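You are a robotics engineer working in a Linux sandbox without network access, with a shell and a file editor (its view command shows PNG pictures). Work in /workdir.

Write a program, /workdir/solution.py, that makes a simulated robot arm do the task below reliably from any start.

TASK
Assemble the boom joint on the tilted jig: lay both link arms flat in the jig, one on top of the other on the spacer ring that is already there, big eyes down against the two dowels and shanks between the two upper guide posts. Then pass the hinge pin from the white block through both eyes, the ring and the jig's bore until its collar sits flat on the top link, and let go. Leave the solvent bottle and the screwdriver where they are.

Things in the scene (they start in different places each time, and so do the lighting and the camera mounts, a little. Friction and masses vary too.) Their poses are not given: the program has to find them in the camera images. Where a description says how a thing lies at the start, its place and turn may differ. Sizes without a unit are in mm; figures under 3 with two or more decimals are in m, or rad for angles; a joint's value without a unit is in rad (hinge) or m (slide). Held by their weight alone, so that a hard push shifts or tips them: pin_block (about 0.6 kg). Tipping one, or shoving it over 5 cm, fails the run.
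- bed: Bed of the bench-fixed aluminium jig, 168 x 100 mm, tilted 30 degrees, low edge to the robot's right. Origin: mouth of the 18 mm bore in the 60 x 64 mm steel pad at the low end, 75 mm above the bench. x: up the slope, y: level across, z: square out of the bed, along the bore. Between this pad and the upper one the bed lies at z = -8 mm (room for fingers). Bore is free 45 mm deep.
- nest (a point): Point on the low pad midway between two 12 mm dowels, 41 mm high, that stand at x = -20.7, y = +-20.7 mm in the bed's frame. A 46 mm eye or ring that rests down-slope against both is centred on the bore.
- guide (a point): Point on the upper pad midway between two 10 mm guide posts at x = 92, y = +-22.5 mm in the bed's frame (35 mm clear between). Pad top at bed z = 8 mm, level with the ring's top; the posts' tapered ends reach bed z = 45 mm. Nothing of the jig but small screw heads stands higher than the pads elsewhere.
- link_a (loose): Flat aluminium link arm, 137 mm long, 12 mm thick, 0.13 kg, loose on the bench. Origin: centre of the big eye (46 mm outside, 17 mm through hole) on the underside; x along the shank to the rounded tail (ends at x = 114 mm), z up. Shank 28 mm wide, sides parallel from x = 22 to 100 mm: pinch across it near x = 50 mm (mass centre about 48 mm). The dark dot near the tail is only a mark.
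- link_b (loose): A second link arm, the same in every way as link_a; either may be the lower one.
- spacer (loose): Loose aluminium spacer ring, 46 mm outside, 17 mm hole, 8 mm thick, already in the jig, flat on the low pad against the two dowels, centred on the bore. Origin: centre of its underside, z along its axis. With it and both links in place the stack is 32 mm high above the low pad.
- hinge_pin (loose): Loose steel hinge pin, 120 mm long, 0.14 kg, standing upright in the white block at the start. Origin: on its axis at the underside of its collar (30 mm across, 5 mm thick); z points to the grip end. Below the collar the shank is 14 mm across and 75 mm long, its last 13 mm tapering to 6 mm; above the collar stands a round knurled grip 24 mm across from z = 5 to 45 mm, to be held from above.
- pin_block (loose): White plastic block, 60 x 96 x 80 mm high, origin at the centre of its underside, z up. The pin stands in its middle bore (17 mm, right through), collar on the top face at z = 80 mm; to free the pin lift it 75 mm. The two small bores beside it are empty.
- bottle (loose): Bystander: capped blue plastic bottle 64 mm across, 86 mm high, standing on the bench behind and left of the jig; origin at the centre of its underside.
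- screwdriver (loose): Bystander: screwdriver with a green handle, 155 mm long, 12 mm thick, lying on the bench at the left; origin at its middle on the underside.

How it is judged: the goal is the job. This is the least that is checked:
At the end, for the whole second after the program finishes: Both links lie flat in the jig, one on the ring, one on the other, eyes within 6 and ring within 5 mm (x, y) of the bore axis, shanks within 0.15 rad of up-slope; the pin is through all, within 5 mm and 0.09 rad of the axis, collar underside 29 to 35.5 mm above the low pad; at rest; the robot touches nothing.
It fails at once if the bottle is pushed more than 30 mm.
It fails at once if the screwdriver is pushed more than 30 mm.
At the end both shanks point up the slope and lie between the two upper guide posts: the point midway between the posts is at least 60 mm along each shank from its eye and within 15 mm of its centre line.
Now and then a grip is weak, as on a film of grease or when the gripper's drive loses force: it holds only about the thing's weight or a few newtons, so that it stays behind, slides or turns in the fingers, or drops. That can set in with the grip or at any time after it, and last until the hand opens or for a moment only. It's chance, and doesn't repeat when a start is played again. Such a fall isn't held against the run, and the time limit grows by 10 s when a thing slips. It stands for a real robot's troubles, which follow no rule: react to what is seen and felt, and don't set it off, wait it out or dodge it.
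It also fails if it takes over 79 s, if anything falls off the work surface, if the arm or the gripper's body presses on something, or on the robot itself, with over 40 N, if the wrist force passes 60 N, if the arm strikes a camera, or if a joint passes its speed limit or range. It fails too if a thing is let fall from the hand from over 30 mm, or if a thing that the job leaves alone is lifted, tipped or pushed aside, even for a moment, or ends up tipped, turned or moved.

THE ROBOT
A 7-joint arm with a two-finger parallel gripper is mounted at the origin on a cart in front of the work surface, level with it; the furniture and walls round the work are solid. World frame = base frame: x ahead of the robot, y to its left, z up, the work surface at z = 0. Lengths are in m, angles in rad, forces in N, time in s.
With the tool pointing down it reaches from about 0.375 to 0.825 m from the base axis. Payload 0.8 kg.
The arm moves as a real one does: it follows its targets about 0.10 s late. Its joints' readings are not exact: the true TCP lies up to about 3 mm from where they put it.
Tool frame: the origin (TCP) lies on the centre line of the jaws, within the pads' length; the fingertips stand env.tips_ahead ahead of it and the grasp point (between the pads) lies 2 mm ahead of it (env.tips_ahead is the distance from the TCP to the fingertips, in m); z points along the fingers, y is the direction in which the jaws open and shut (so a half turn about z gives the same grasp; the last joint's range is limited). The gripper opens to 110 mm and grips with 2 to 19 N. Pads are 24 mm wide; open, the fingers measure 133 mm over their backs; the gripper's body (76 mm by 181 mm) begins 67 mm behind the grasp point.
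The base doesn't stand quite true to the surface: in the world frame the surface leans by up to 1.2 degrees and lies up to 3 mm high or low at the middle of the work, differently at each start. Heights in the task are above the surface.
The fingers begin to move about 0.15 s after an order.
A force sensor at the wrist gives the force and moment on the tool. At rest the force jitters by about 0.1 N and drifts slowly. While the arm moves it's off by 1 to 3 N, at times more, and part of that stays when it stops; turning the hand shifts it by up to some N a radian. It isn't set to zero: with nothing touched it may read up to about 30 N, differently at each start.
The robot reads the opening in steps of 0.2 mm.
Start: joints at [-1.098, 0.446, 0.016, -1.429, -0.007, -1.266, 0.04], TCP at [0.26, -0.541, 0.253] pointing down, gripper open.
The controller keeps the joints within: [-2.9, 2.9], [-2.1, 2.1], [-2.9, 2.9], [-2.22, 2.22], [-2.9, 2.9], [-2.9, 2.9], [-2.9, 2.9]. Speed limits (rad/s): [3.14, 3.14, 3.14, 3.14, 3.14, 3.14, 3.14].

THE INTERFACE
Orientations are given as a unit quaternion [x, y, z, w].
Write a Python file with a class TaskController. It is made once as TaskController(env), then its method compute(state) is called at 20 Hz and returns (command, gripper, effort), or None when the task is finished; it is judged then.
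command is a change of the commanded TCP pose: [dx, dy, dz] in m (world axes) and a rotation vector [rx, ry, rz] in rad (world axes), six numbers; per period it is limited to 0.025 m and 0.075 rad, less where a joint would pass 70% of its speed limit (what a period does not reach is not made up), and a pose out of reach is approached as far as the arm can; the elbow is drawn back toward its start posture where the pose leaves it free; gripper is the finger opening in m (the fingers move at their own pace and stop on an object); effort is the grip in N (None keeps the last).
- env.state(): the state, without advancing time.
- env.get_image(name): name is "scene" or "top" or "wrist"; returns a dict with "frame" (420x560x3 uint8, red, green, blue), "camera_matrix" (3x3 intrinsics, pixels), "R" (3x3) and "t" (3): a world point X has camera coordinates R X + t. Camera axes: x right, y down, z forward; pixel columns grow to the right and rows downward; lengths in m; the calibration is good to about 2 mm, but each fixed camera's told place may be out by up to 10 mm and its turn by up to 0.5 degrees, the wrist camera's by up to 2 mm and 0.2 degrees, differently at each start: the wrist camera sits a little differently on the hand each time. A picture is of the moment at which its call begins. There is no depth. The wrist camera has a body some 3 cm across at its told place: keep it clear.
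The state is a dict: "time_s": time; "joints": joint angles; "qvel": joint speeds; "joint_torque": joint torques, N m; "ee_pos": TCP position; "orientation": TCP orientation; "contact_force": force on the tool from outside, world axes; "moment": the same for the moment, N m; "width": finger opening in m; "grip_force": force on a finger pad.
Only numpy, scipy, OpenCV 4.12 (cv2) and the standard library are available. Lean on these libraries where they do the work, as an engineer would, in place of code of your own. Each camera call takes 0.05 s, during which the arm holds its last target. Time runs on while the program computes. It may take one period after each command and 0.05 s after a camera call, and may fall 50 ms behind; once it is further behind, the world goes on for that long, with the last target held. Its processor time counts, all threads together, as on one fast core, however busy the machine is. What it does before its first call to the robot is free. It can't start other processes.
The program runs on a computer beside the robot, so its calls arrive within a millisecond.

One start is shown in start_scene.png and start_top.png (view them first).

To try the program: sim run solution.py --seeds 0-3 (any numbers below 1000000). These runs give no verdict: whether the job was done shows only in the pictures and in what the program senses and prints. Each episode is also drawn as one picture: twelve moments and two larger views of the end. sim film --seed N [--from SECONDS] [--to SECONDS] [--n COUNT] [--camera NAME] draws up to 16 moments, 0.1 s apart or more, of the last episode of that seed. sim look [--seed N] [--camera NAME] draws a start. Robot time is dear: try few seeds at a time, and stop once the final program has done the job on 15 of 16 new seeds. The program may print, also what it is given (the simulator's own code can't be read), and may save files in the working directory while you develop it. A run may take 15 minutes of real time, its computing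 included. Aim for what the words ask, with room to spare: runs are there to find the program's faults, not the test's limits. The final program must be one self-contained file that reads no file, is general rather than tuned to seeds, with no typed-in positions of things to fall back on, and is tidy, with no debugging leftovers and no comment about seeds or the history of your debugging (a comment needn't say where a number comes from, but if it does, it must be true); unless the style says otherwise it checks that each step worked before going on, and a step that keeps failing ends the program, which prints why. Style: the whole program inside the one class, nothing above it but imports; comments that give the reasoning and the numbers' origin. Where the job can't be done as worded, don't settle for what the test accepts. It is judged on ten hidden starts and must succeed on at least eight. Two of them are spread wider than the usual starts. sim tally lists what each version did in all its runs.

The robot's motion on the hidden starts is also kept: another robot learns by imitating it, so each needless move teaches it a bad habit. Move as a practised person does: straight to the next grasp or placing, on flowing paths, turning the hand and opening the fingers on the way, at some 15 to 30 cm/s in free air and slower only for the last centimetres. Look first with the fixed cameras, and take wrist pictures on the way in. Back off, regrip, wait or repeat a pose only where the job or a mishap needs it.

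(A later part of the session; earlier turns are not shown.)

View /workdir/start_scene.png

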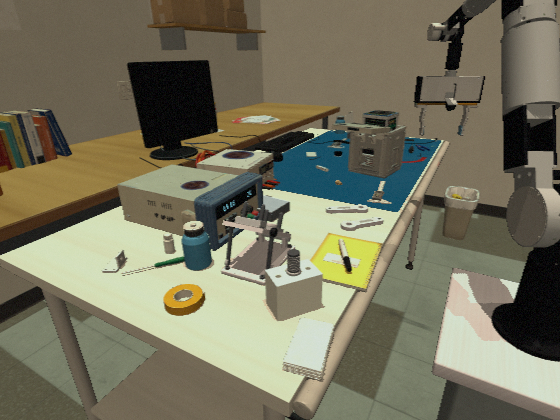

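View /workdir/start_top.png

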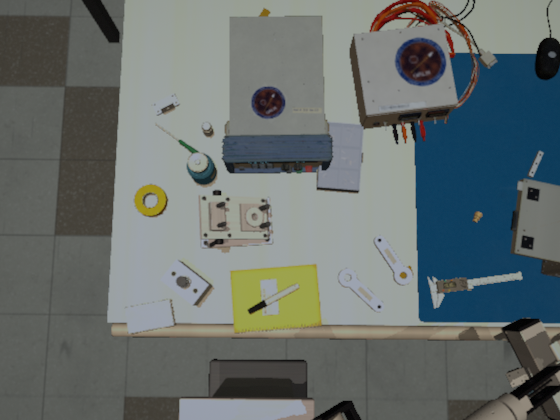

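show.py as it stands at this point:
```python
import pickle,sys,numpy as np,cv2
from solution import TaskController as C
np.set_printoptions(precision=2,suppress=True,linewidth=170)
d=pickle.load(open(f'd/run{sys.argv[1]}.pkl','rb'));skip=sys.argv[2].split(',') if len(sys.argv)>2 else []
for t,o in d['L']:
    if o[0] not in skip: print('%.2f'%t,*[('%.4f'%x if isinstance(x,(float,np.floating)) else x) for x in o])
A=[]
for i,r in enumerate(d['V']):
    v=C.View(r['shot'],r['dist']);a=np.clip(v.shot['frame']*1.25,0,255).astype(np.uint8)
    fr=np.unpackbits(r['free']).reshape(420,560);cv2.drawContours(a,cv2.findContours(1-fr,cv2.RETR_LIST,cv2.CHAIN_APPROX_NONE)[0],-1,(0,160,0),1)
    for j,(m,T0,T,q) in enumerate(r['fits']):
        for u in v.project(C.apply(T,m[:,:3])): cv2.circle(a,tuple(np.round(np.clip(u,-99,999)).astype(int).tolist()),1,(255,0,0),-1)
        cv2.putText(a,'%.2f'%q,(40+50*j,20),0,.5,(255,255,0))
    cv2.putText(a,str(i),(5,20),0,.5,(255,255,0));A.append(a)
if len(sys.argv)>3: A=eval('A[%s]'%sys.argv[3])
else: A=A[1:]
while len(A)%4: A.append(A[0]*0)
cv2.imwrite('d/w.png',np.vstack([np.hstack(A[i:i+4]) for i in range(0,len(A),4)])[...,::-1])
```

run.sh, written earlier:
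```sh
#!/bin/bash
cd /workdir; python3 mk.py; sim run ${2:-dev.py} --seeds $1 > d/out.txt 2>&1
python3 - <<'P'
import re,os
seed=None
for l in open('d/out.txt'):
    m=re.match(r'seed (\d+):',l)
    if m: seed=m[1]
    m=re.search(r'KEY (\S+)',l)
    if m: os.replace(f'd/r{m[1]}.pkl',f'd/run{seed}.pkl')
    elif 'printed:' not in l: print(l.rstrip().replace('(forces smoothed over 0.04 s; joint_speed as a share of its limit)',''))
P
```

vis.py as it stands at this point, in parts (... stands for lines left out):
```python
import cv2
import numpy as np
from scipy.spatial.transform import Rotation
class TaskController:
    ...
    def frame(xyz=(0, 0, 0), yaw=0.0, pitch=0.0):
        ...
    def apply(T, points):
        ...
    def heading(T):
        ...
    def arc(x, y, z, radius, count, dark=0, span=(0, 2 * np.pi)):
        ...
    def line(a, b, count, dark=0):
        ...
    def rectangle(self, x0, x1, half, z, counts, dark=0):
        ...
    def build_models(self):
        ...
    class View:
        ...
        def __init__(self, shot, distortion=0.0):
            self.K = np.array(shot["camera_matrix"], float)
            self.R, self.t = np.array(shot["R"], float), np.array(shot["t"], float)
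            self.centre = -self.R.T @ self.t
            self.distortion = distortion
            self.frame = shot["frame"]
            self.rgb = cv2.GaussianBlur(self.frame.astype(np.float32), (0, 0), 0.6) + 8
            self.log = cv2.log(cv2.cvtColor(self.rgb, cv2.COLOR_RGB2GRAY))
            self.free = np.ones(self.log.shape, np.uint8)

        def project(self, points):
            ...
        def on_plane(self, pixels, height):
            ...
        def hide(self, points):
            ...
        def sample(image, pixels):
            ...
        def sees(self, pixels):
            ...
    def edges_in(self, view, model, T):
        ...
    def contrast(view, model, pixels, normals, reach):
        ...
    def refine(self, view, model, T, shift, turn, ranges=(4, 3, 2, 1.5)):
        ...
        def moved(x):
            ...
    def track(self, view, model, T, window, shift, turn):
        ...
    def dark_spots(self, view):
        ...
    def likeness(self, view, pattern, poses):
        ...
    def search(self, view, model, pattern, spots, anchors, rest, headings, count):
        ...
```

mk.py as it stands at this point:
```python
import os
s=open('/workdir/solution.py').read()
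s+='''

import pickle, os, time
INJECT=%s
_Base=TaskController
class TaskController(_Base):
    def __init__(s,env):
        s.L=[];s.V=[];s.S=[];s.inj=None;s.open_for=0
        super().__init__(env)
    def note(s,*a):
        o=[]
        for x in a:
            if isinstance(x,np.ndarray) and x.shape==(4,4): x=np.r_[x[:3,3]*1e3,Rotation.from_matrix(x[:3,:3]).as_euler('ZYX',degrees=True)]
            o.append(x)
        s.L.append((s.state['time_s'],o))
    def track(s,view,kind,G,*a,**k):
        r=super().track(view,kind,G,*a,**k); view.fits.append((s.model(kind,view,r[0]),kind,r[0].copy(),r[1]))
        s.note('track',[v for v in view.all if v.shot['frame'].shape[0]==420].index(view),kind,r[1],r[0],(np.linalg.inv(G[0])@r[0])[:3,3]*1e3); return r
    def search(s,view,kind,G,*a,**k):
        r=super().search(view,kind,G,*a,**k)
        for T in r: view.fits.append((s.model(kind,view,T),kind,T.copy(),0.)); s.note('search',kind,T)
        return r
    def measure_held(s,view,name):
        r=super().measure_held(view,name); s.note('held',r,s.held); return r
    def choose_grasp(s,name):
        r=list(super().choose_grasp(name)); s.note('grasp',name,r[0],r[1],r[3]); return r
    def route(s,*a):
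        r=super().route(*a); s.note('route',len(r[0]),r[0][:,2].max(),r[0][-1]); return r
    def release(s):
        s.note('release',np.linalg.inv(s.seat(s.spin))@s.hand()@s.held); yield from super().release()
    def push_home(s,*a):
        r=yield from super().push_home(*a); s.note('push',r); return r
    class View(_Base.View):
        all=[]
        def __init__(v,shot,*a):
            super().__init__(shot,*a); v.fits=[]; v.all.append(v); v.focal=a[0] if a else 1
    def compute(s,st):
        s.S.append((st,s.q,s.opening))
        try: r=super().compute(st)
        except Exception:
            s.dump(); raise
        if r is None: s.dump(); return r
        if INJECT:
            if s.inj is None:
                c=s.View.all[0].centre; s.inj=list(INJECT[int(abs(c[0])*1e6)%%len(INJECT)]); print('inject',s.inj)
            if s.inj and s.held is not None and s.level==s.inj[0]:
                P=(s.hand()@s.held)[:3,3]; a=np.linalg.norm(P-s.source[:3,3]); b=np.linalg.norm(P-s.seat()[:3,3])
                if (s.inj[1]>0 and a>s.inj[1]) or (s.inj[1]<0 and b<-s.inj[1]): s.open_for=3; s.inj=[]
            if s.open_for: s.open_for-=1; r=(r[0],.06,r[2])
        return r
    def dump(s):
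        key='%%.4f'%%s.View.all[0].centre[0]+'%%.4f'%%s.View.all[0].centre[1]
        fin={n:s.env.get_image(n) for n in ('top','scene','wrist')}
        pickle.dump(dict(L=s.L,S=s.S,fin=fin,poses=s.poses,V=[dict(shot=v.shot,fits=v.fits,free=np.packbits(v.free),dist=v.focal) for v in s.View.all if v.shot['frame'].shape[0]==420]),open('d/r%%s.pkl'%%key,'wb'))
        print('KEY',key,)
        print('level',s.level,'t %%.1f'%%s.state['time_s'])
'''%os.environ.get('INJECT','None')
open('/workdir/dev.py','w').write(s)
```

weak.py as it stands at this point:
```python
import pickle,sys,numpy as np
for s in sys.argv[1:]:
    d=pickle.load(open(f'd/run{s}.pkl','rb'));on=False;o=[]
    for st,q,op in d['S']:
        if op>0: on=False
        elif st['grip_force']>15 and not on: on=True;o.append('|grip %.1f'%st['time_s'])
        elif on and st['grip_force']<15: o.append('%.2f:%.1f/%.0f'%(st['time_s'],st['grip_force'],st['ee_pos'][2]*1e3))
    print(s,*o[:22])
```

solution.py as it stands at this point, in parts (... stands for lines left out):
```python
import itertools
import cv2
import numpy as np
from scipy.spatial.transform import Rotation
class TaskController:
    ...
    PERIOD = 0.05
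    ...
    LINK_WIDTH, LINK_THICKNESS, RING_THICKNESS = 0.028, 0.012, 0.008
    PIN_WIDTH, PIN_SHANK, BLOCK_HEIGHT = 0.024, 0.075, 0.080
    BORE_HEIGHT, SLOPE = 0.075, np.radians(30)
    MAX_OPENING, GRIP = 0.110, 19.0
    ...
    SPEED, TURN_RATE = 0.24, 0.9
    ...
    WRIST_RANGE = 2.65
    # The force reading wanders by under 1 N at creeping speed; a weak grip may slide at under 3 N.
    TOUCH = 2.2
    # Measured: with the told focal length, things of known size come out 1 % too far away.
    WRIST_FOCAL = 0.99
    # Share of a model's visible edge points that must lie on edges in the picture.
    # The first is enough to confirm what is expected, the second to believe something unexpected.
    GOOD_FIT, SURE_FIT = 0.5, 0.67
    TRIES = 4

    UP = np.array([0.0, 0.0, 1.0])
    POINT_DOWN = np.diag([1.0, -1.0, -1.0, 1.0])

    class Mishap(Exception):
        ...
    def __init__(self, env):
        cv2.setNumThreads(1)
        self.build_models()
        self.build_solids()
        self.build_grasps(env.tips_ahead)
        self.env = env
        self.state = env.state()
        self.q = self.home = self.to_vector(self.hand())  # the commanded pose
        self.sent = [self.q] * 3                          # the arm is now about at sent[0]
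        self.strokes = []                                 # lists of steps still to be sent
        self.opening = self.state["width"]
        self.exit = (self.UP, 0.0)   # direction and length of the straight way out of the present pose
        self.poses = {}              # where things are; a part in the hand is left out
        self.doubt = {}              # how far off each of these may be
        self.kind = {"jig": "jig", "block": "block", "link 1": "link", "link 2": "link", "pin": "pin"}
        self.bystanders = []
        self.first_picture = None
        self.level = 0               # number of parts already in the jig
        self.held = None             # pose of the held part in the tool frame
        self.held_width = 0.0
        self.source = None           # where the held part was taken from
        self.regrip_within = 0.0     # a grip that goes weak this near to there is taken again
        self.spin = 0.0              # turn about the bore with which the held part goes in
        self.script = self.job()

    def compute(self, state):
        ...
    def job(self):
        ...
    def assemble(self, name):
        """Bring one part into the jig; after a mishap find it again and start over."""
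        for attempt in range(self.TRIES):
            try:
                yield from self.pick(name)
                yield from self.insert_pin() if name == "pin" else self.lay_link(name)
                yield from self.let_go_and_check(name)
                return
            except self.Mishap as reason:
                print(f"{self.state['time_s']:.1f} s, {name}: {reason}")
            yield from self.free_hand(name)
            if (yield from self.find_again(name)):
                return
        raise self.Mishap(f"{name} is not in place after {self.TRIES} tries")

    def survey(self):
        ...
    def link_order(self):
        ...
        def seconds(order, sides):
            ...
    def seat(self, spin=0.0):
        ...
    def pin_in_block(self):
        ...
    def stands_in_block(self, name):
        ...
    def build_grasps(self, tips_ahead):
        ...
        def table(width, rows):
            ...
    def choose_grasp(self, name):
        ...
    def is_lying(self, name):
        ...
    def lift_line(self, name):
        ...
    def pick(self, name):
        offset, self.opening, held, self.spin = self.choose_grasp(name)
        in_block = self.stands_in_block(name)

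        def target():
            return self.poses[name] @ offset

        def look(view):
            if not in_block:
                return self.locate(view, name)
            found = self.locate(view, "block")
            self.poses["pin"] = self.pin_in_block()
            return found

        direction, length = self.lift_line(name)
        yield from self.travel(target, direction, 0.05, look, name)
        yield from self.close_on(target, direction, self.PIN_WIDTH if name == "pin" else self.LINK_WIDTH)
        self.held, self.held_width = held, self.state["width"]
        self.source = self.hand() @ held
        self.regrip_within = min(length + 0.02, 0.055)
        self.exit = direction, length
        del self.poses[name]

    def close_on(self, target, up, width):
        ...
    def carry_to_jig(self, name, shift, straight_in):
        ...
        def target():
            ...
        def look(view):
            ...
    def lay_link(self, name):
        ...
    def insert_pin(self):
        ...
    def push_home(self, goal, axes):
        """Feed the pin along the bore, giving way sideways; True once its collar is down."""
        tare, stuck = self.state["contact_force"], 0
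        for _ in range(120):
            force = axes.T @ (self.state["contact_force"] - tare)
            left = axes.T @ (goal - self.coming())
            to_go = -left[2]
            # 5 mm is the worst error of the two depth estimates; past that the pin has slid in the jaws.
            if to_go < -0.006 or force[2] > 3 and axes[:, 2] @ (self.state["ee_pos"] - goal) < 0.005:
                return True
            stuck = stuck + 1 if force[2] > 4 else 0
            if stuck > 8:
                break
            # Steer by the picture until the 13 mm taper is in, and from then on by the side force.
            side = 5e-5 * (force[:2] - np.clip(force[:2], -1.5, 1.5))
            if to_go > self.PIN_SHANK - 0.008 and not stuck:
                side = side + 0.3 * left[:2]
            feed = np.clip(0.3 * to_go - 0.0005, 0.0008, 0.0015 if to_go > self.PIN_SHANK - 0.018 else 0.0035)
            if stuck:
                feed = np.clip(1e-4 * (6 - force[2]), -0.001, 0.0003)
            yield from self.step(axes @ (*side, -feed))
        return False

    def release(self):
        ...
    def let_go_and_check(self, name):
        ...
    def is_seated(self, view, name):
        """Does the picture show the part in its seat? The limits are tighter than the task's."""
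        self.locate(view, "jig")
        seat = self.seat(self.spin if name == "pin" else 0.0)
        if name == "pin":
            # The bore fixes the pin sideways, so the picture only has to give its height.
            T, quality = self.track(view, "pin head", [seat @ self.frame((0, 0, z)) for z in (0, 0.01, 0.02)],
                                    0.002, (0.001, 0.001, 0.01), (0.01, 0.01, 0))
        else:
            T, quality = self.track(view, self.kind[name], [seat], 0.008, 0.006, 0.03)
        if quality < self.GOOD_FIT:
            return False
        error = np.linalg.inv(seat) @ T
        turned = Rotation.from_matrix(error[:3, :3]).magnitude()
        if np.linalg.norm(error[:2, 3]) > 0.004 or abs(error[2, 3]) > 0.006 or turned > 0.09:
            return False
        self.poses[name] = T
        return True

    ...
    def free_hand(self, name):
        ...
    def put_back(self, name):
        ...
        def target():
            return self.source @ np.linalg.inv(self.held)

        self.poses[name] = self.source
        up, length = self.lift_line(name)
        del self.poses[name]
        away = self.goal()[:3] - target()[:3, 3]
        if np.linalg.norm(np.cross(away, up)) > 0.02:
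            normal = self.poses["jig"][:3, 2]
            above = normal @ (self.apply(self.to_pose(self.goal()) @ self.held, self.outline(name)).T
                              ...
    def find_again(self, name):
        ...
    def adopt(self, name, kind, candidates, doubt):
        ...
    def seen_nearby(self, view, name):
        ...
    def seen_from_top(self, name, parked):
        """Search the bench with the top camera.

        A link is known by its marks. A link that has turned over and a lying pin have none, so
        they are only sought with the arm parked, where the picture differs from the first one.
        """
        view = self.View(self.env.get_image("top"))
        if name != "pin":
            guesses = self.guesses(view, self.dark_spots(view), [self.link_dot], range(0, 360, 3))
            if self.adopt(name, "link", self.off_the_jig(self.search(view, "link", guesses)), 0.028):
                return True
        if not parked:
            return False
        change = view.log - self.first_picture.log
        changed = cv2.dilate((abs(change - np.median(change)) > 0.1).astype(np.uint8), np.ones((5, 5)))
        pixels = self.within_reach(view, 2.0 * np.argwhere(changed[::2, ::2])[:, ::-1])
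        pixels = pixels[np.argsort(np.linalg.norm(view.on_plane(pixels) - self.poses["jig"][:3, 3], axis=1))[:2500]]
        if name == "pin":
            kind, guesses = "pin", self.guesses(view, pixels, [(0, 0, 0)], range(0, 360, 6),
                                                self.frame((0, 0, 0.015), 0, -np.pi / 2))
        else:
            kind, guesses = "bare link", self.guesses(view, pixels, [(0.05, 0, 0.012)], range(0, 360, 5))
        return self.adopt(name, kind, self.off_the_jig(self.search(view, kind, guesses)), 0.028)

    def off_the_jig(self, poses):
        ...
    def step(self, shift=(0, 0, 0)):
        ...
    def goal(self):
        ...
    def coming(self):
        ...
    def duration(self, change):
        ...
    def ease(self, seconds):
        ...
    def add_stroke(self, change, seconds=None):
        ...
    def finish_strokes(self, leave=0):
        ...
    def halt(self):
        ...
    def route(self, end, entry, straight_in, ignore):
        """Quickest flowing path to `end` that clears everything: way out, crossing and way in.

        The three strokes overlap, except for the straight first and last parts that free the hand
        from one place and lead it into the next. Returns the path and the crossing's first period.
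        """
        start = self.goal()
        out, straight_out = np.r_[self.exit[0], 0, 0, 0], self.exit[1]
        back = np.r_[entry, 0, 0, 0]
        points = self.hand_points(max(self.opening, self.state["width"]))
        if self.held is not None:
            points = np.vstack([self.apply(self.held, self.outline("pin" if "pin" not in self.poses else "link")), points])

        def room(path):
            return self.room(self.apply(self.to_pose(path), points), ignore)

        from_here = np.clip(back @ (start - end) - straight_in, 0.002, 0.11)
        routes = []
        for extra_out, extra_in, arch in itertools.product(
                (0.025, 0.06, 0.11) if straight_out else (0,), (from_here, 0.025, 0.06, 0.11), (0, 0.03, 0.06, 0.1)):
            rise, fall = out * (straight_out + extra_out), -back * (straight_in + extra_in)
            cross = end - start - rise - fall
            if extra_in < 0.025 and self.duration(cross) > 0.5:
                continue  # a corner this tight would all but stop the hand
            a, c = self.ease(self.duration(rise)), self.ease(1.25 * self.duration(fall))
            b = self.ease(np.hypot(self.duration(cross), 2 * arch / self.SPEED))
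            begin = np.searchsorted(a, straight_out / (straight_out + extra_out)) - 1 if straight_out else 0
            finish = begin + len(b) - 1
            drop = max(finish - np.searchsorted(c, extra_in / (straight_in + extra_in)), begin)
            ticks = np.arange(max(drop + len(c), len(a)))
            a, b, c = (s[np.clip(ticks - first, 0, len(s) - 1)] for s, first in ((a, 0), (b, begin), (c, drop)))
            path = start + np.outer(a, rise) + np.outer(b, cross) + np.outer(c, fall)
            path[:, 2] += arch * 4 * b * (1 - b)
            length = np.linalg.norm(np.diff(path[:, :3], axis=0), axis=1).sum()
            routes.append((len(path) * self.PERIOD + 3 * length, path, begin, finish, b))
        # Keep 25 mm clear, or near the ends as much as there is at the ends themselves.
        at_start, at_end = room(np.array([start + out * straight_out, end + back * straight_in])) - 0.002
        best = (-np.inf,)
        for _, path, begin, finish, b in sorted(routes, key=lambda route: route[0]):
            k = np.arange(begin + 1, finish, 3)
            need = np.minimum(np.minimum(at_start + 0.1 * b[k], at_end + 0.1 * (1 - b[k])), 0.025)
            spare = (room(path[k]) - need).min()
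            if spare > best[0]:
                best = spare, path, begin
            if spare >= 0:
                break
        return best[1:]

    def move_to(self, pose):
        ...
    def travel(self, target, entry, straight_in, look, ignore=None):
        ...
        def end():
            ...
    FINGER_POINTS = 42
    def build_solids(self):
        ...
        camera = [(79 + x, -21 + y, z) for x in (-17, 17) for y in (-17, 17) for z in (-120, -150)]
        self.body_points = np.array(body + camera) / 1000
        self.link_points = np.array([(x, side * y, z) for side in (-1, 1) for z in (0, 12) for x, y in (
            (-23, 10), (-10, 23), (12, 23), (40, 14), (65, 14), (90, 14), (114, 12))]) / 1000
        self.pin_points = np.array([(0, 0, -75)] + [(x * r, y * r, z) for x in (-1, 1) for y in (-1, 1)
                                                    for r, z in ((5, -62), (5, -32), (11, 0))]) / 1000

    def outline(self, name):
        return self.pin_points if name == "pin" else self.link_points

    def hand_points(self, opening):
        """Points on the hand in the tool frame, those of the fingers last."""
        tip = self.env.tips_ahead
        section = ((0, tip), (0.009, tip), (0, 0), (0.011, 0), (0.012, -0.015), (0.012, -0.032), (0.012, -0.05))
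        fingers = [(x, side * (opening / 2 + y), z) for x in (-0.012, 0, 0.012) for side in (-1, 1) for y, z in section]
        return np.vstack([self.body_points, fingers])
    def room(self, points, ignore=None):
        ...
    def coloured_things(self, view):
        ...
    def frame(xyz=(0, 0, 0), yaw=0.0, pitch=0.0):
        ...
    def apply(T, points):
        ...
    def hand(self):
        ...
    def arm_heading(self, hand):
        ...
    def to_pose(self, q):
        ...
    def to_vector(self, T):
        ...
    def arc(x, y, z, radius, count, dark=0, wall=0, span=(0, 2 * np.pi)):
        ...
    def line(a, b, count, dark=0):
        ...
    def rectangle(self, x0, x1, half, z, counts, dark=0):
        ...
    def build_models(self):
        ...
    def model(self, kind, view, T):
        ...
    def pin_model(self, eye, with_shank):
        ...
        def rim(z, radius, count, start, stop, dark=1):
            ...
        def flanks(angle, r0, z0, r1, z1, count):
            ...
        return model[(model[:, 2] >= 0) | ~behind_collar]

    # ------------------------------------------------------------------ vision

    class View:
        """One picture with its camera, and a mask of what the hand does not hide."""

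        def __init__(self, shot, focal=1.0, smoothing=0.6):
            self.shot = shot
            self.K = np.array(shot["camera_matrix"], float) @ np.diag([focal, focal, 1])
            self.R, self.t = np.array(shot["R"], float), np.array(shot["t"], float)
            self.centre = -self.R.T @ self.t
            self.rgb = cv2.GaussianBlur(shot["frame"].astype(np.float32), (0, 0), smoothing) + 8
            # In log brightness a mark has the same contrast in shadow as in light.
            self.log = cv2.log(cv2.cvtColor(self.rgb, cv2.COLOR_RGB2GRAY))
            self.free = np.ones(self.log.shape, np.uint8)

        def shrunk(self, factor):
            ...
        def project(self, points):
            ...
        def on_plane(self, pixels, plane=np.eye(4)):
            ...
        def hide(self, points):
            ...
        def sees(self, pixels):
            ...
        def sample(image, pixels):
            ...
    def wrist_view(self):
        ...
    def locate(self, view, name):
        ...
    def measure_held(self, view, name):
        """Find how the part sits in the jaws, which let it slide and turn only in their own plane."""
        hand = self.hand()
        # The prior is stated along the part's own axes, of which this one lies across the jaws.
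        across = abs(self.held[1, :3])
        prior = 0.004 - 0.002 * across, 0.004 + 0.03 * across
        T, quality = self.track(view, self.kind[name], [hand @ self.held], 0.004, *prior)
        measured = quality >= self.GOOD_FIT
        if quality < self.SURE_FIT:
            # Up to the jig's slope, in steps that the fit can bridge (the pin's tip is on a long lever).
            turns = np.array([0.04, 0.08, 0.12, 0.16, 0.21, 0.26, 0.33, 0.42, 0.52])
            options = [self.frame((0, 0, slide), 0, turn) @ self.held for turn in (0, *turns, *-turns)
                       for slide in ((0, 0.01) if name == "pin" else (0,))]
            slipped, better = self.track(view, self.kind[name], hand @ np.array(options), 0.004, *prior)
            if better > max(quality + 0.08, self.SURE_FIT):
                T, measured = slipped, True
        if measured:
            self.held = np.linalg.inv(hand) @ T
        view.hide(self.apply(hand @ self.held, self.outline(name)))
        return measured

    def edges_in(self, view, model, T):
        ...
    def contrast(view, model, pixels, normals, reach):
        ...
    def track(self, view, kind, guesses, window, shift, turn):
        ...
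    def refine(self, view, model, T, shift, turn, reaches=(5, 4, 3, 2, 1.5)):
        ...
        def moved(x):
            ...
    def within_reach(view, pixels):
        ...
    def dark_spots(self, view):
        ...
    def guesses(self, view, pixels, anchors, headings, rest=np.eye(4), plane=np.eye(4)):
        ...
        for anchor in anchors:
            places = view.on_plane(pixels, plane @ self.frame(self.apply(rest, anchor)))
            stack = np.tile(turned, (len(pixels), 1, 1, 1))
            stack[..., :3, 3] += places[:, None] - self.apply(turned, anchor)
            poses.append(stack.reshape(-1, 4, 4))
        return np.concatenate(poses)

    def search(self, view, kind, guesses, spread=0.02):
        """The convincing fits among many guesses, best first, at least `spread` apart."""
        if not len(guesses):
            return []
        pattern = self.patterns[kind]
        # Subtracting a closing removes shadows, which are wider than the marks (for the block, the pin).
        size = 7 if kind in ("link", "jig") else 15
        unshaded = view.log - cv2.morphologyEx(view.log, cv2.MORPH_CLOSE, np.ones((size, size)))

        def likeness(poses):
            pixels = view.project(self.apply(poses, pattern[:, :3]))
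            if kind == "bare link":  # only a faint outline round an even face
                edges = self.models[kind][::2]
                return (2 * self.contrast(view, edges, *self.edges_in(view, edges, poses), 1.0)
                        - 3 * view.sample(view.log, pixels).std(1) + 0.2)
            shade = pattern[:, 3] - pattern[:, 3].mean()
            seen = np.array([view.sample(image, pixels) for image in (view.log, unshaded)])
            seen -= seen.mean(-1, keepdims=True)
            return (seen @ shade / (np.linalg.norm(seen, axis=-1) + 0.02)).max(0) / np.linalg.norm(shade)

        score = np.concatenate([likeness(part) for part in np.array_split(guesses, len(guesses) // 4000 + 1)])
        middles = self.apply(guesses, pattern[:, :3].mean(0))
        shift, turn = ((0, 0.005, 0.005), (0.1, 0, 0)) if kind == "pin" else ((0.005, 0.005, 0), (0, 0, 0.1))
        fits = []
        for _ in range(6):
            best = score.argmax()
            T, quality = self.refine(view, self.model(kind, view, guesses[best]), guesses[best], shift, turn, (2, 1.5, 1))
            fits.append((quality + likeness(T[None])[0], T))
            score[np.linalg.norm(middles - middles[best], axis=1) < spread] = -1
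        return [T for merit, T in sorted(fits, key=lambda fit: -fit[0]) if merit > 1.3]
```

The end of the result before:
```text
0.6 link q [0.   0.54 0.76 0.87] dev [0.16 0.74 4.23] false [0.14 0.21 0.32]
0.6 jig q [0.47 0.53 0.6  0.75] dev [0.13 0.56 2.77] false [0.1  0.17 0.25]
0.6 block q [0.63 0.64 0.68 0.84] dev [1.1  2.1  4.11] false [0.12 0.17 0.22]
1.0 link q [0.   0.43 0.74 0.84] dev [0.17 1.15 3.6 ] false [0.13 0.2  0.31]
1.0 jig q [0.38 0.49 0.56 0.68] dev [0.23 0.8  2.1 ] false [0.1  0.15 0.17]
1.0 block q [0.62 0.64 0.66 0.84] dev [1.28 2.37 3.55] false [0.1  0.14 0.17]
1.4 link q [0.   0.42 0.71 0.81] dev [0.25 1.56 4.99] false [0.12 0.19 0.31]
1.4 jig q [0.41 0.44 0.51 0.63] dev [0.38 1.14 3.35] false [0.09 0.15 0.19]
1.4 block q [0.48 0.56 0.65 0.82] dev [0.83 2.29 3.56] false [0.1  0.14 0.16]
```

```bash
cd /workdir; python3 - <<'E'
s=open('solution.py').read()
s=s.replace("def __init__(self, shot, focal=1.0, smoothing=0.6):","def __init__(self, shot, focal=1.0):").replace("(0, 0), smoothing) + 8","(0, 0), 0.6) + 8").replace("= 0.5, 0.67","= 0.45, 0.67")
s=s.replace('''        tare, stuck = self.state["contact_force"], 0
''','''        tare, stuck, smooth = self.state["contact_force"], 0, True
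''')
s=s.replace('''            if to_go < -0.006 or force[2] > 3 and axes[:, 2] @ (self.state["ee_pos"] - goal) < 0.005:
                return True
''','''            down = force[2] > 3 and axes[:, 2] @ (self.state["ee_pos"] - goal) < 0.005
            if down or to_go < -0.006:
                # A smooth run with a stop at the right depth is proof enough; otherwise look.
                return down and smooth or self.is_seated(self.wrist_view(), "pin")
            smooth = smooth and force[2] < self.TOUCH
''')
s=s.replace('''        if np.linalg.norm(error[:2, 3]) > 0.004 or abs(error[2, 3]) > 0.006 or turned > 0.09:
            return False
        self.poses[name] = T
        return True
''','''        return np.linalg.norm(error[:2, 3]) < 0.004 and abs(error[2, 3]) < 0.006 and turned < 0.09
''').replace("Does the picture show the part in its seat? The limits are tighter than the task's.","Does the picture show the part in its seat, to within what the camera can tell?")
s=s.replace('''            if (yield from self.find_again(name)):
''','''            if (yield from self.find_again(name)):
                self.poses[name] = self.seat()
''')
s=s.replace('''self.outline("pin" if "pin" not in self.poses else "link")''','self.load')
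s=s.replace('''self.apply(self.held, self.load)''','''self.apply(self.held, self.held_points)''')
s=s.replace("self.outline(name)","self.held_points").replace('''    def outline(self, name):
        return self.pin_points if name == "pin" else self.link_points

''','')
s=s.replace('''        self.source = self.hand() @ held
''','''        self.held_points = self.pin_points if name == "pin" else self.link_points
        self.source = self.hand() @ held
''').replace('''        self.held_width = 0.0
''','''        self.held_width, self.held_points = 0.0, None
''')
s=s.replace('''    def search(self, view, kind, guesses, spread=0.02):''','''    def search(self, view, kind, guesses, spread=0.02, least=1.3):''').replace("if merit > 1.3]","if merit > least]")
s=s.replace('''self.off_the_jig(self.search(view, "link", guesses)), 0.028)''','''self.off_the_jig(self.search(view, "link", guesses, least=1.58)), 0.028)''')
open('solution.py','w').write(s)
s=open('mk.py').read()
s=s.replace("import pickle, os, time","import pickle, os, time, warnings\nwarnings.simplefilter('ignore')")
open('mk.py','w').write(s)
E
./run.sh 1,2,3,6,7,9,11 || cat d/out.txt; for s in 1 2 3 6 7 9 11; do python3 show.py $s | grep -E "release|pin head"; done
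```

```text
seed 1: ran (29.2 s, 0.05 s of it while the program computed)
  peaks : {'wrist_N': 13.09, 'joint_speed': 0.34}
    19.7 s, pin: the grip went weak
    level 3 t 27.8
seed 2: ran (24.1 s, 0.1 s of it while the program computed)
  peaks : {'wrist_N': 11.02, 'joint_speed': 0.45}
    level 3 t 22.6
seed 3: ran (24.4 s, 0.05 s of it while the program computed)
  peaks : {'wrist_N': 6.28, 'joint_speed': 0.32}
    level 3 t 22.9
seed 6: ran (28.56 s, 0.16 s of it while the program computed)
  peaks : {'wrist_N': 14.71, 'joint_speed': 0.41}
    18.3 s, pin: the grip went weak
    level 3 t 27.1
seed 7: ran (24.82 s, 0.17 s of it while the program computed)
  peaks : {'wrist_N': 9.65, 'joint_speed': 0.47}
    level 3 t 23.4
seed 9: ran (24.73 s, 0.08 s of it while the program computed)
  peaks : {'wrist_N': 8.52, 'joint_speed': 0.45}
    level 3 t 23.3
seed 11: ran (25.34 s, 0.09 s of it while the program computed)
  peaks : {'wrist_N': 8.89, 'joint_speed': 0.47}
    level 3 t 23.9
7 run
7.45 release [ 0.56  0.82 -0.45  0.06 -0.22 -0.  ]
16.10 release [-0.64  0.01 -0.08  0.06 -0.07  0.11]
20.40 release [-238.27  -65.49   77.06  -42.36   -7.59  -29.5 ]
21.15 track 18 pin head 0.9744 [ 463.56 -337.03   85.94    0.      0.64    0.15] [0.34 0.27 0.34]
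26.80 release [-0.31 -0.49 -0.86 -0.   -0.12 -0.06]
27.50 track 24 pin head 0.8205 [ 579.86 -110.78  106.13   27.52   -7.18   29.38] [ 0.17 -2.05  0.26]
7.25 release [ 0.04  0.35  0.01  0.05 -0.04 -0.05]
13.65 release [ 0.42  0.37 -0.37  0.2  -0.04  0.13]
21.70 release [-0.31 -0.33 -1.75 -0.   -0.09 -0.09]
22.40 track 21 pin head 0.8718 [582.04   9.82 105.92  48.35 -15.31  26.87] [-0.05 -1.31 -0.77]
7.10 release [-0.85  0.07 -1.25  0.05 -0.21  0.05]
13.80 release [ 0.02  0.02  0.24  0.01 -0.2  -0.02]
21.95 track 21 pin head 1.0000 [600.16 -29.72 104.92 -44.09  19.97  23.32] [-0.04  0.31 -0.78]
21.95 release [ 0.27  0.54 -4.39  0.1   0.03  0.11]
22.70 track 22 pin head 0.8205 [600.53 -33.03 104.41 -44.18  19.77  23.46] [ 2.65 -1.51  0.18]
7.11 release [-0.01  0.21 -0.66  0.1  -0.19  0.05]
14.71 release [ 0.15 -0.09 -0.74  0.06 -0.03  0.04]
18.96 release [  82.95  207.68 -141.36  -50.57   -3.88  -29.98]
19.76 track 18 pin head 0.9487 [452.82 232.59  88.57   0.     0.52   0.24] [-0.17 -0.03 -0.14]
26.16 release [ 0.41  0.72 -2.39  0.16 -0.1  -0.01]
26.86 track 24 pin head 0.7692 [571.52  -5.99 109.14  19.99  -7.24  29.24] [ 0.42 -2.83 -0.  ]
7.87 release [-0.8   0.33 -0.93  0.07 -0.22  0.05]
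14.57 release [ 0.97 -0.92 -0.85  0.19 -0.22 -0.04]
22.42 release [-0.74  0.43 -1.35  0.21 -0.05  0.03]
23.12 track 21 pin head 0.8333 [594.06 -45.94 108.09 -48.62  28.93   9.71] [ 2.37 -0.24 -0.06]
6.88 release [-0.56 -0.37  0.29  0.12 -0.21  0.02]
14.28 release [ 0.48 -0.11  0.08  0.08 -0.07  0.04]
22.28 track 21 pin head 0.9388 [595.6  -94.05 104.64  39.32 -19.97  21.92] [-0.06 -0.51 -0.97]
22.28 release [ 0.13 -0.65 -0.91  0.01 -0.23 -0.05]
23.03 track 22 pin head 0.8205 [595.92 -96.23 104.93  39.25 -20.1   21.96] [-1.06 -1.93 -0.37]
7.49 release [-0.64  0.32  2.04 -0.03 -0.21  0.11]
15.54 release [ 0.59  0.13 -0.27  0.11 -0.06  0.07]
22.94 release [-0.62 -0.54  0.14 -0.01 -0.07 -0.12]
23.64 track 21 pin head 0.7051 [ 588.57 -105.02  102.92   38.36  -20.86   21.77] [-0.9  -0.83 -1.21]
```

```bash
cd /workdir; sed -i 's/np.linalg.norm(error\[:2, 3\]) < 0.004 /np.linalg.norm(error[:2, 3]) < 0.0045 /' solution.py; INJECT='[(0,0.12),(0,-0.08),(1,-0.05),(1,0.15),(2,0.15),(2,-0.24),(0,-0.15),(2,0.2)]' ./run.sh 20-29
cat > fin.py <<'E'
import pickle,sys,cv2,numpy as np
A=[]
for s in sys.argv[1:]:
    a=cv2.resize(pickle.load(open(f'd/run{s}.pkl','rb'))['fin']['top']['frame'][130:370,100:480],None,fx=1.7,fy=1.7,interpolation=cv2.INTER_CUBIC);cv2.putText(a,s,(5,25),0,.8,(255,0,0),2);A.append(a)
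while len(A)%3: A.append(A[0]*0)
cv2.imwrite('d/w.png',np.vstack([np.hstack(A[i:i+3]) for i in range(0,len(A),3)])[...,::-1])
E
python3 fin.py $(seq 20 29)
```

View /workdir/d/w.png

```text
seed 20: ran (33.07 s, 3.08 s of it while the program computed)
  peaks : {'wrist_N': 8.07, 'joint_speed': 0.46}
    inject [2, 0.2]
    22.1 s, pin: it slipped out of the fingers
    25.7 s, pin: there is no room for the hand
    27.5 s, pin: there is no room for the hand
    29.5 s, pin: there is no room for the hand
    Giving up: pin is not in place after 4 tries
    level 2 t 31.6
seed 21: ran (31.34 s, 1.59 s of it while the program computed)
  peaks : {'wrist_N': 7.88, 'joint_speed': 0.4}
    inject [2, 0.15]
    20.1 s, pin: it slipped out of the fingers
    25.4 s, pin: there is no room for the hand
    26.8 s, pin: there is no room for the hand
    28.2 s, pin: there is no room for the hand
    Giving up: pin is not in place after 4 tries
    level 2 t 29.9
seed 22: ran (29.55 s, 0.85 s of it while the program computed)
  peaks : {'wrist_N': 8.26, 'joint_speed': 0.49}
    inject [2, 0.15]
    17.5 s, pin: the grip went weak
    22.2 s, pin: it slipped out of the fingers
    Giving up: pin cannot be found again
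    level 2 t 28.1
seed 23: ran (39.38 s, 3.52 s of it while the program computed)
  peaks : {'wrist_N': 8.24, 'joint_speed': 0.45}
    inject [2, -0.24]
    17.5 s, pin: it slipped out of the fingers
    25.4 s, pin: the wrist camera does not show what it should
    28.6 s, pin: there is no room for the hand
    33.9 s, pin: the wrist camera does not show what it should
    Giving up: pin is not in place after 4 tries
    level 2 t 37.9
seed 24: ran (13.25 s, 0.45 s of it while the program computed)
  peaks : {'wrist_N': 2.18, 'joint_speed': 0.3}
    inject [0, -0.15]
    5.8 s, link 2: it slipped out of the fingers
    Giving up: link 2 cannot be found again
    level 0 t 11.8
seed 25: ran (28.15 s, 0.2 s of it while the program computed)
  peaks : {'wrist_N': 7.38, 'joint_speed': 0.53}
    inject [0, 0.12]
    3.7 s, link 1: it slipped out of the fingers
    level 3 t 26.7
seed 26: ran (25.74 s, 0.64 s of it while the program computed)
  peaks : {'wrist_N': 8.63, 'joint_speed': 0.51}
    inject [2, 0.2]
    18.3 s, pin: it slipped out of the fingers
    Giving up: pin cannot be found again
    level 2 t 24.3
seed 27: ran (34.59 s, 0.44 s of it while the program computed)
  peaks : {'wrist_N': 14.65, 'joint_speed': 0.5}
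    inject [1, 0.15]
    12.5 s, link 2: it slipped out of the fingers
    15.5 s, link 2: the grip went weak
    level 3 t 33.1
seed 28: ran (34.09 s, 0.34 s of it while the program computed)
  peaks : {'wrist_N': 7.59, 'joint_speed': 0.45}
    inject [1, 0.15]
    12.0 s, link 2: it slipped out of the fingers
    level 3 t 32.6
seed 29: ran (26.59 s, 0.09 s of it while the program computed)
  peaks : {'wrist_N': 6.77, 'joint_speed': 0.53}
    inject [1, -0.05]
    level 3 t 25.1
10 run
```

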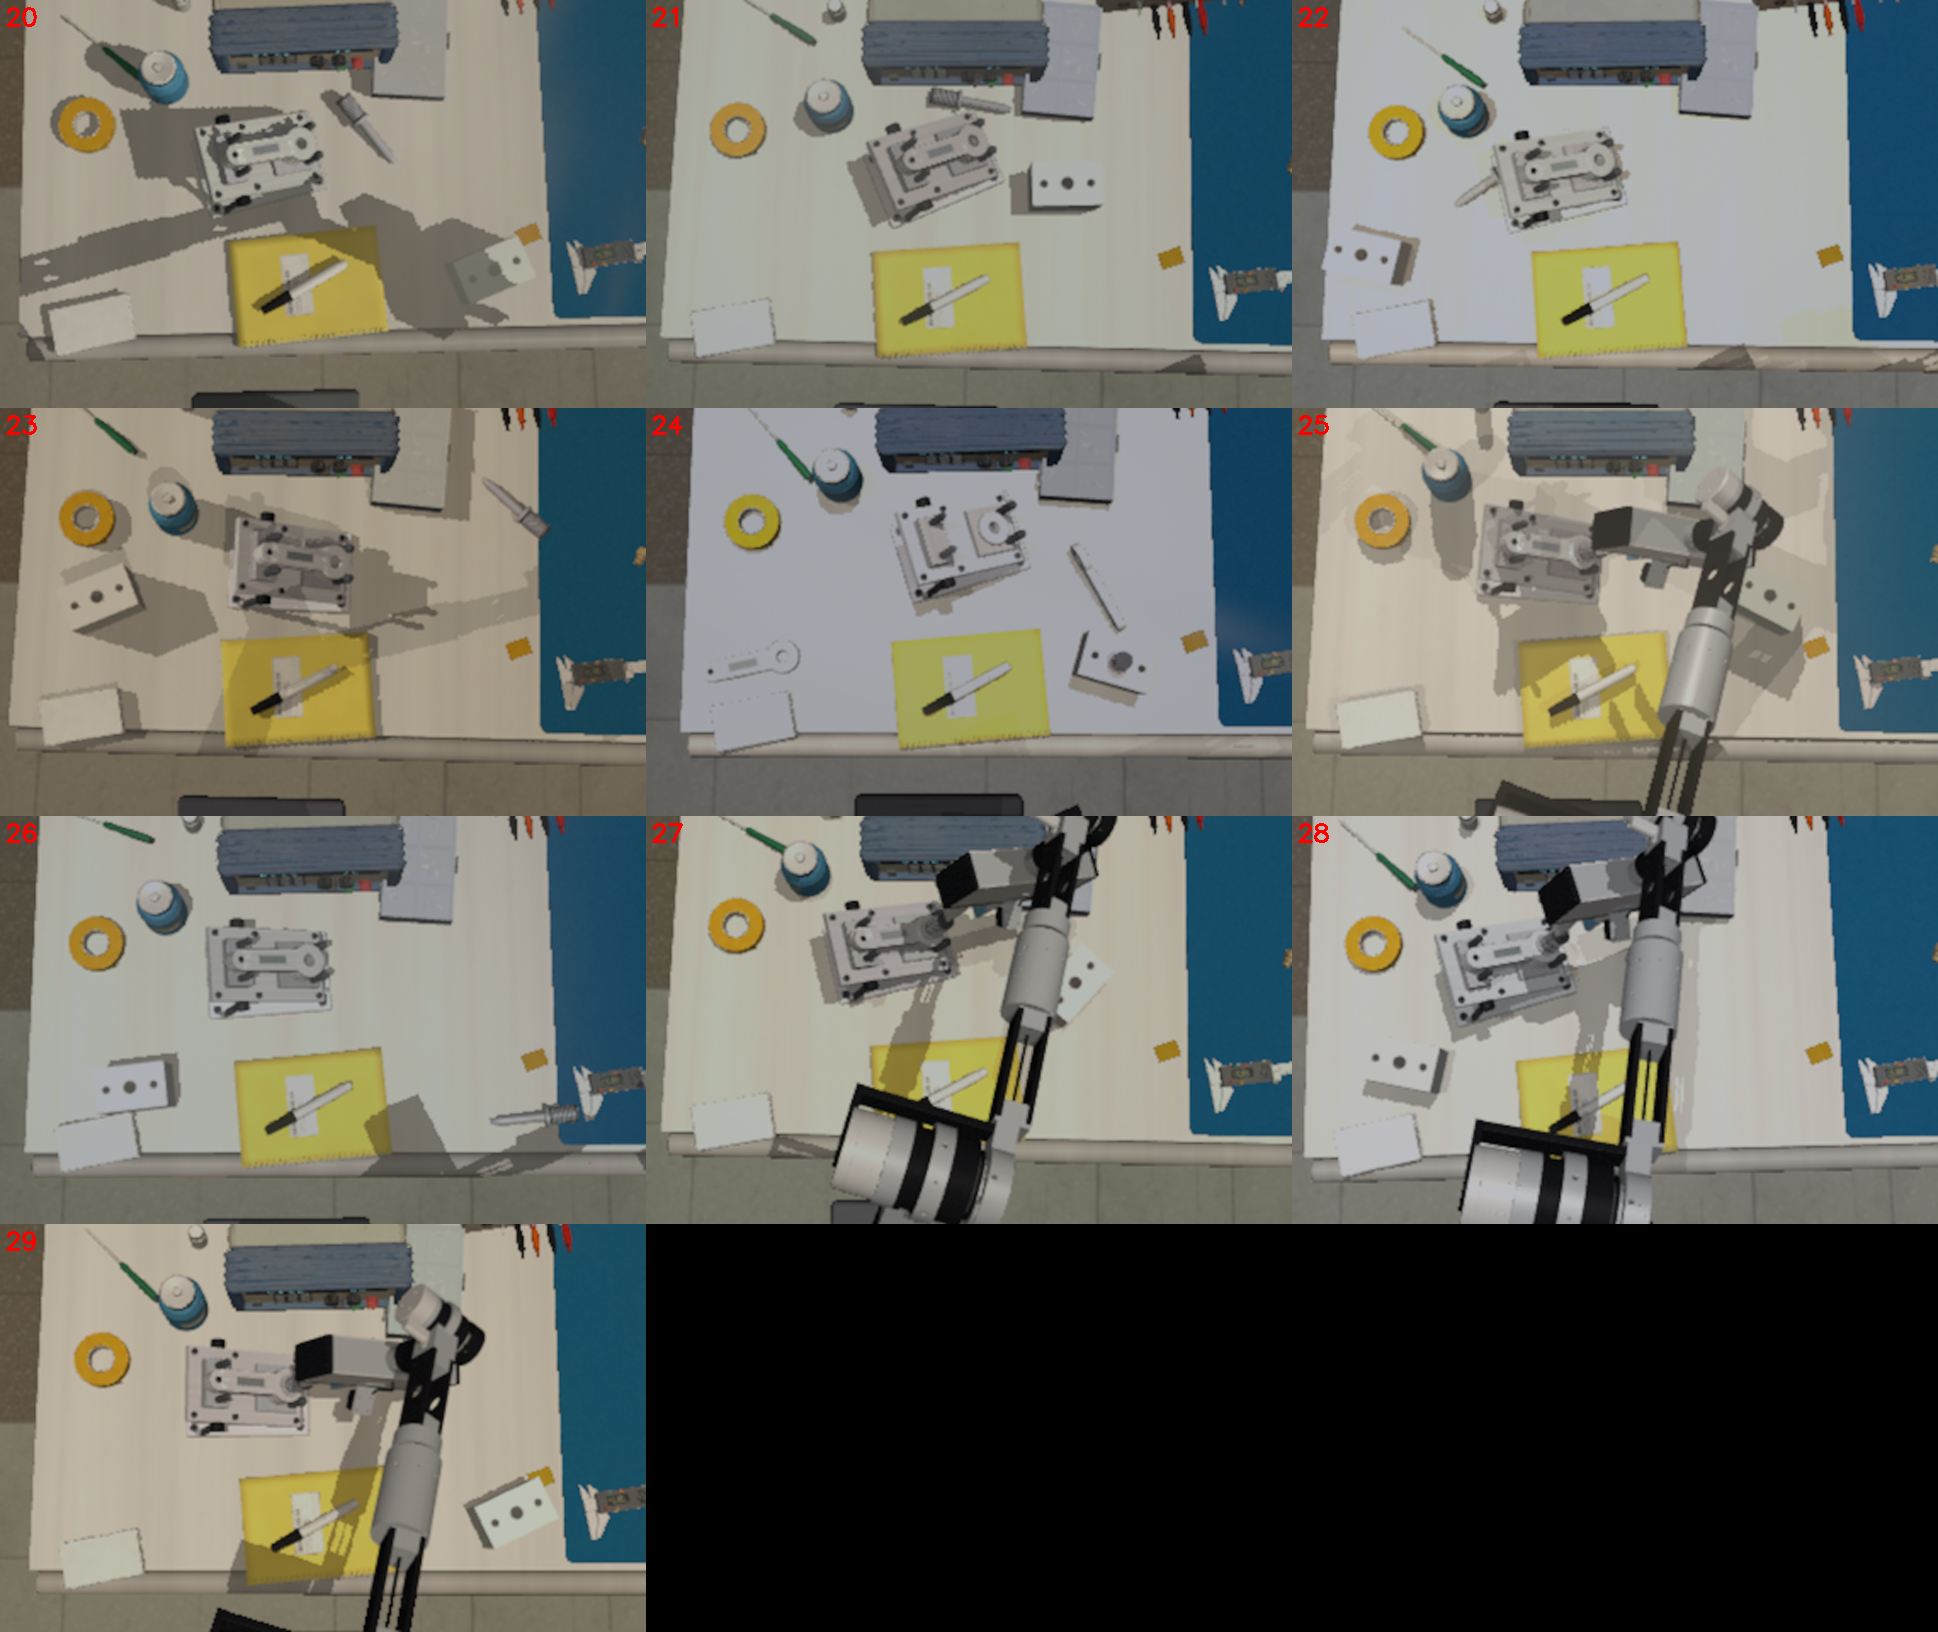

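```bash
cd /workdir; for s in 20 23 26; do echo == $s; python3 show.py $s | awk '$1>17' | grep -E "search|grasp|track .* pin " | head -24; done; python3 - <<'E'
import pickle,cv2,numpy as np
A=[]
for s in (20,23,26):
    d=pickle.load(open(f'd/run{s}.pkl','rb'));T=[r['shot']['frame'] for r in d['V'] if r['dist']==1]
    ch=np.abs(np.log(T[-1]+8.)-np.log(T[0]+8.)).max(2);A.append(np.hstack([T[-1],np.dstack([np.clip(ch*600,0,255).astype(np.uint8)]*3)]))
d=pickle.load(open(f'd/run23.pkl','rb'));W=[r['shot']['frame'] for r in d['V'] if r['dist']!=1]
cv2.imwrite('d/w.png',np.hstack([np.vstack(A),np.vstack([W[-11],W[-8],W[-3]])])[...,::-1])
E
```

View /workdir/d/w.png

```text
== 20
17.51 grasp pin [  0.   0.  26.  60.   0. 180.] 0.0480 -2.6180
21.86 track 18 pin 0.0821 [ 544.65 -191.39  252.27  -32.19   15.94   14.63] [-2.13 -0.22 -0.27]
21.86 track 18 pin 0.1462 [ 541.65 -190.91  243.53  -31.84   17.29   13.37] [-2.43 -3.78 -8.81]
22.71 track 19 pin head 0.1026 [582.91 -83.23 150.07 104.61 -29.33  -0.89] [177.52 231.1   63.45]
25.66 search pin [ 629.18 -132.09   15.   -138.1   -90.      0.  ]
27.19 track 22 pin head 0.0962 [ 403.07 -308.71   89.68   -0.     -0.01    0.02] [1.5  3.92 1.67]
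27.54 search pin [ 629.04 -132.09   15.   -138.12  -90.      0.  ]
29.11 track 25 pin head 0.0962 [ 402.88 -308.58   89.58   -0.     -0.01    0.01] [1.45 3.91 1.55]
29.46 search pin [ 629.21 -132.02   15.   -138.28  -90.      0.  ]
29.46 search pin [ 451.42   36.76   15.   -174.59  -90.      0.  ]
30.54 track 28 pin head 0.0641 [ 402.64 -308.52   89.31    0.      0.      0.02] [1.24 3.94 1.27]
30.89 search pin [ 629.31 -131.98   15.   -138.41  -90.      0.  ]
== 23
17.36 track 18 pin 0.1485 [539.32 -70.59 260.14  30.77 -12.07  18.53] [-1.79 -1.48 -0.11]
17.36 track 18 pin 0.2315 [543.43 -63.66 252.7   30.08 -14.21  17.36] [ 3.56 -0.55 -9.63]
18.06 track 19 pin head 0.2564 [ 554.22 -113.37  117.65   40.51  -21.22   21.64] [0.93 1.04 7.75]
18.06 track 19 pin head 0.2308 [ 554.62 -113.44  120.29   89.84  -29.9    -0.83] [  55.46 -325.31   35.36]
19.91 track 21 pin head 0.1923 [ 552.01 -117.05  123.35   40.51  -21.26   21.72] [-1.07  2.05 14.37]
19.91 track 21 pin head 0.1538 [ 552.77 -121.04  126.84   89.85  -29.96   -0.78] [  53.57 -333.98   40.72]
22.36 search pin [ 419.82 -174.08   15.   -179.26  -90.      0.  ]
22.36 grasp pin [  6.76   0.    24.   180.   -70.   180.  ] 0.0480 0.0000
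24.75 track 23 pin 0.3056 [ 426.84 -171.27    3.21 -179.28  -89.63   -0.01] [-11.79  -2.72   7.05]
24.75 track 23 pin 0.3056 [ 426.84 -171.27    3.21 -179.28  -89.63   -0.01] [-11.79  -2.72   7.05]
25.10 track 24 pin 0.1635 [ 409.62 -174.36   22.66 -179.11  -89.79    0.15] [  7.66   0.15 -10.2 ]
25.10 track 24 pin 0.1635 [ 409.62 -174.36   22.66 -179.11  -89.79    0.15] [  7.66   0.15 -10.2 ]
25.35 track 25 pin 0.1900 [ 426.81 -145.21   16.03    0.71  -89.67  179.97] [  1.03 -28.78   7.36]
25.35 track 25 pin 0.2250 [ 425.12 -143.76   12.96    0.56  -89.94  179.82] [ -2.04 -30.25   5.69]
26.09 track 26 pin head 0.1282 [ 551.9  -118.32  129.33   89.85  -30.02   -0.82] [  52.7  -331.27   43.21]
28.64 search pin [488.93 -85.59  15.    85.08 -90.     0.  ]
28.64 search pin [ 423.66 -171.86   15.   -175.33  -90.      0.  ]
29.99 track 29 pin head 0.0000 [499.2  212.95  86.12   0.     0.     0.  ] [0. 0. 0.]
30.34 search pin [ 424.73 -171.79   15.   -175.44  -90.      0.  ]
30.34 grasp pin [  6.76   0.    24.   180.   -70.   180.  ] 0.0480 0.0000
33.08 track 32 pin 0.2037 [ 408.28 -174.37   18.94 -175.42  -89.92    0.02] [  3.94   1.27 -16.61]
33.08 track 32 pin 0.2037 [ 408.28 -174.37   18.94 -175.42  -89.92    0.02] [  3.94   1.27 -16.61]
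33.58 track 33 pin 0.1154 [ 417.19 -169.97   20.06    4.36  -88.15  179.79] [ 5.06 -2.41 -7.37]
33.58 track 33 pin 0.1154 [ 417.19 -169.97   20.06    4.36  -88.15  179.79] [ 5.06 -2.41 -7.37]
== 26
18.16 track 18 pin 0.0758 [529.47 -24.44 246.13 -26.17  10.38  17.08] [-3.66  1.12  0.72]
18.16 track 18 pin 0.2095 [541.43 -16.77 238.17 -31.87  -2.35  29.76] [ 5.05 10.82 -9.04]
18.91 track 19 pin head 0.2051 [579.17 -68.8  114.15 -36.79  20.23  21.61] [ 0.33 -1.5  10.1 ]
18.91 track 19 pin head 0.3205 [575.83 -65.22 116.56  94.31 -29.21  -0.11] [ 166.66 -246.25   36.67]
21.01 track 21 pin head 0.1410 [580.15 -73.03 123.3  -36.86  20.23  21.72] [-0.79 -1.96 21.27]
21.01 track 21 pin head 0.1923 [577.98 -66.9  114.96  94.24 -29.37  -0.11] [ 168.81 -247.92   35.07]
```

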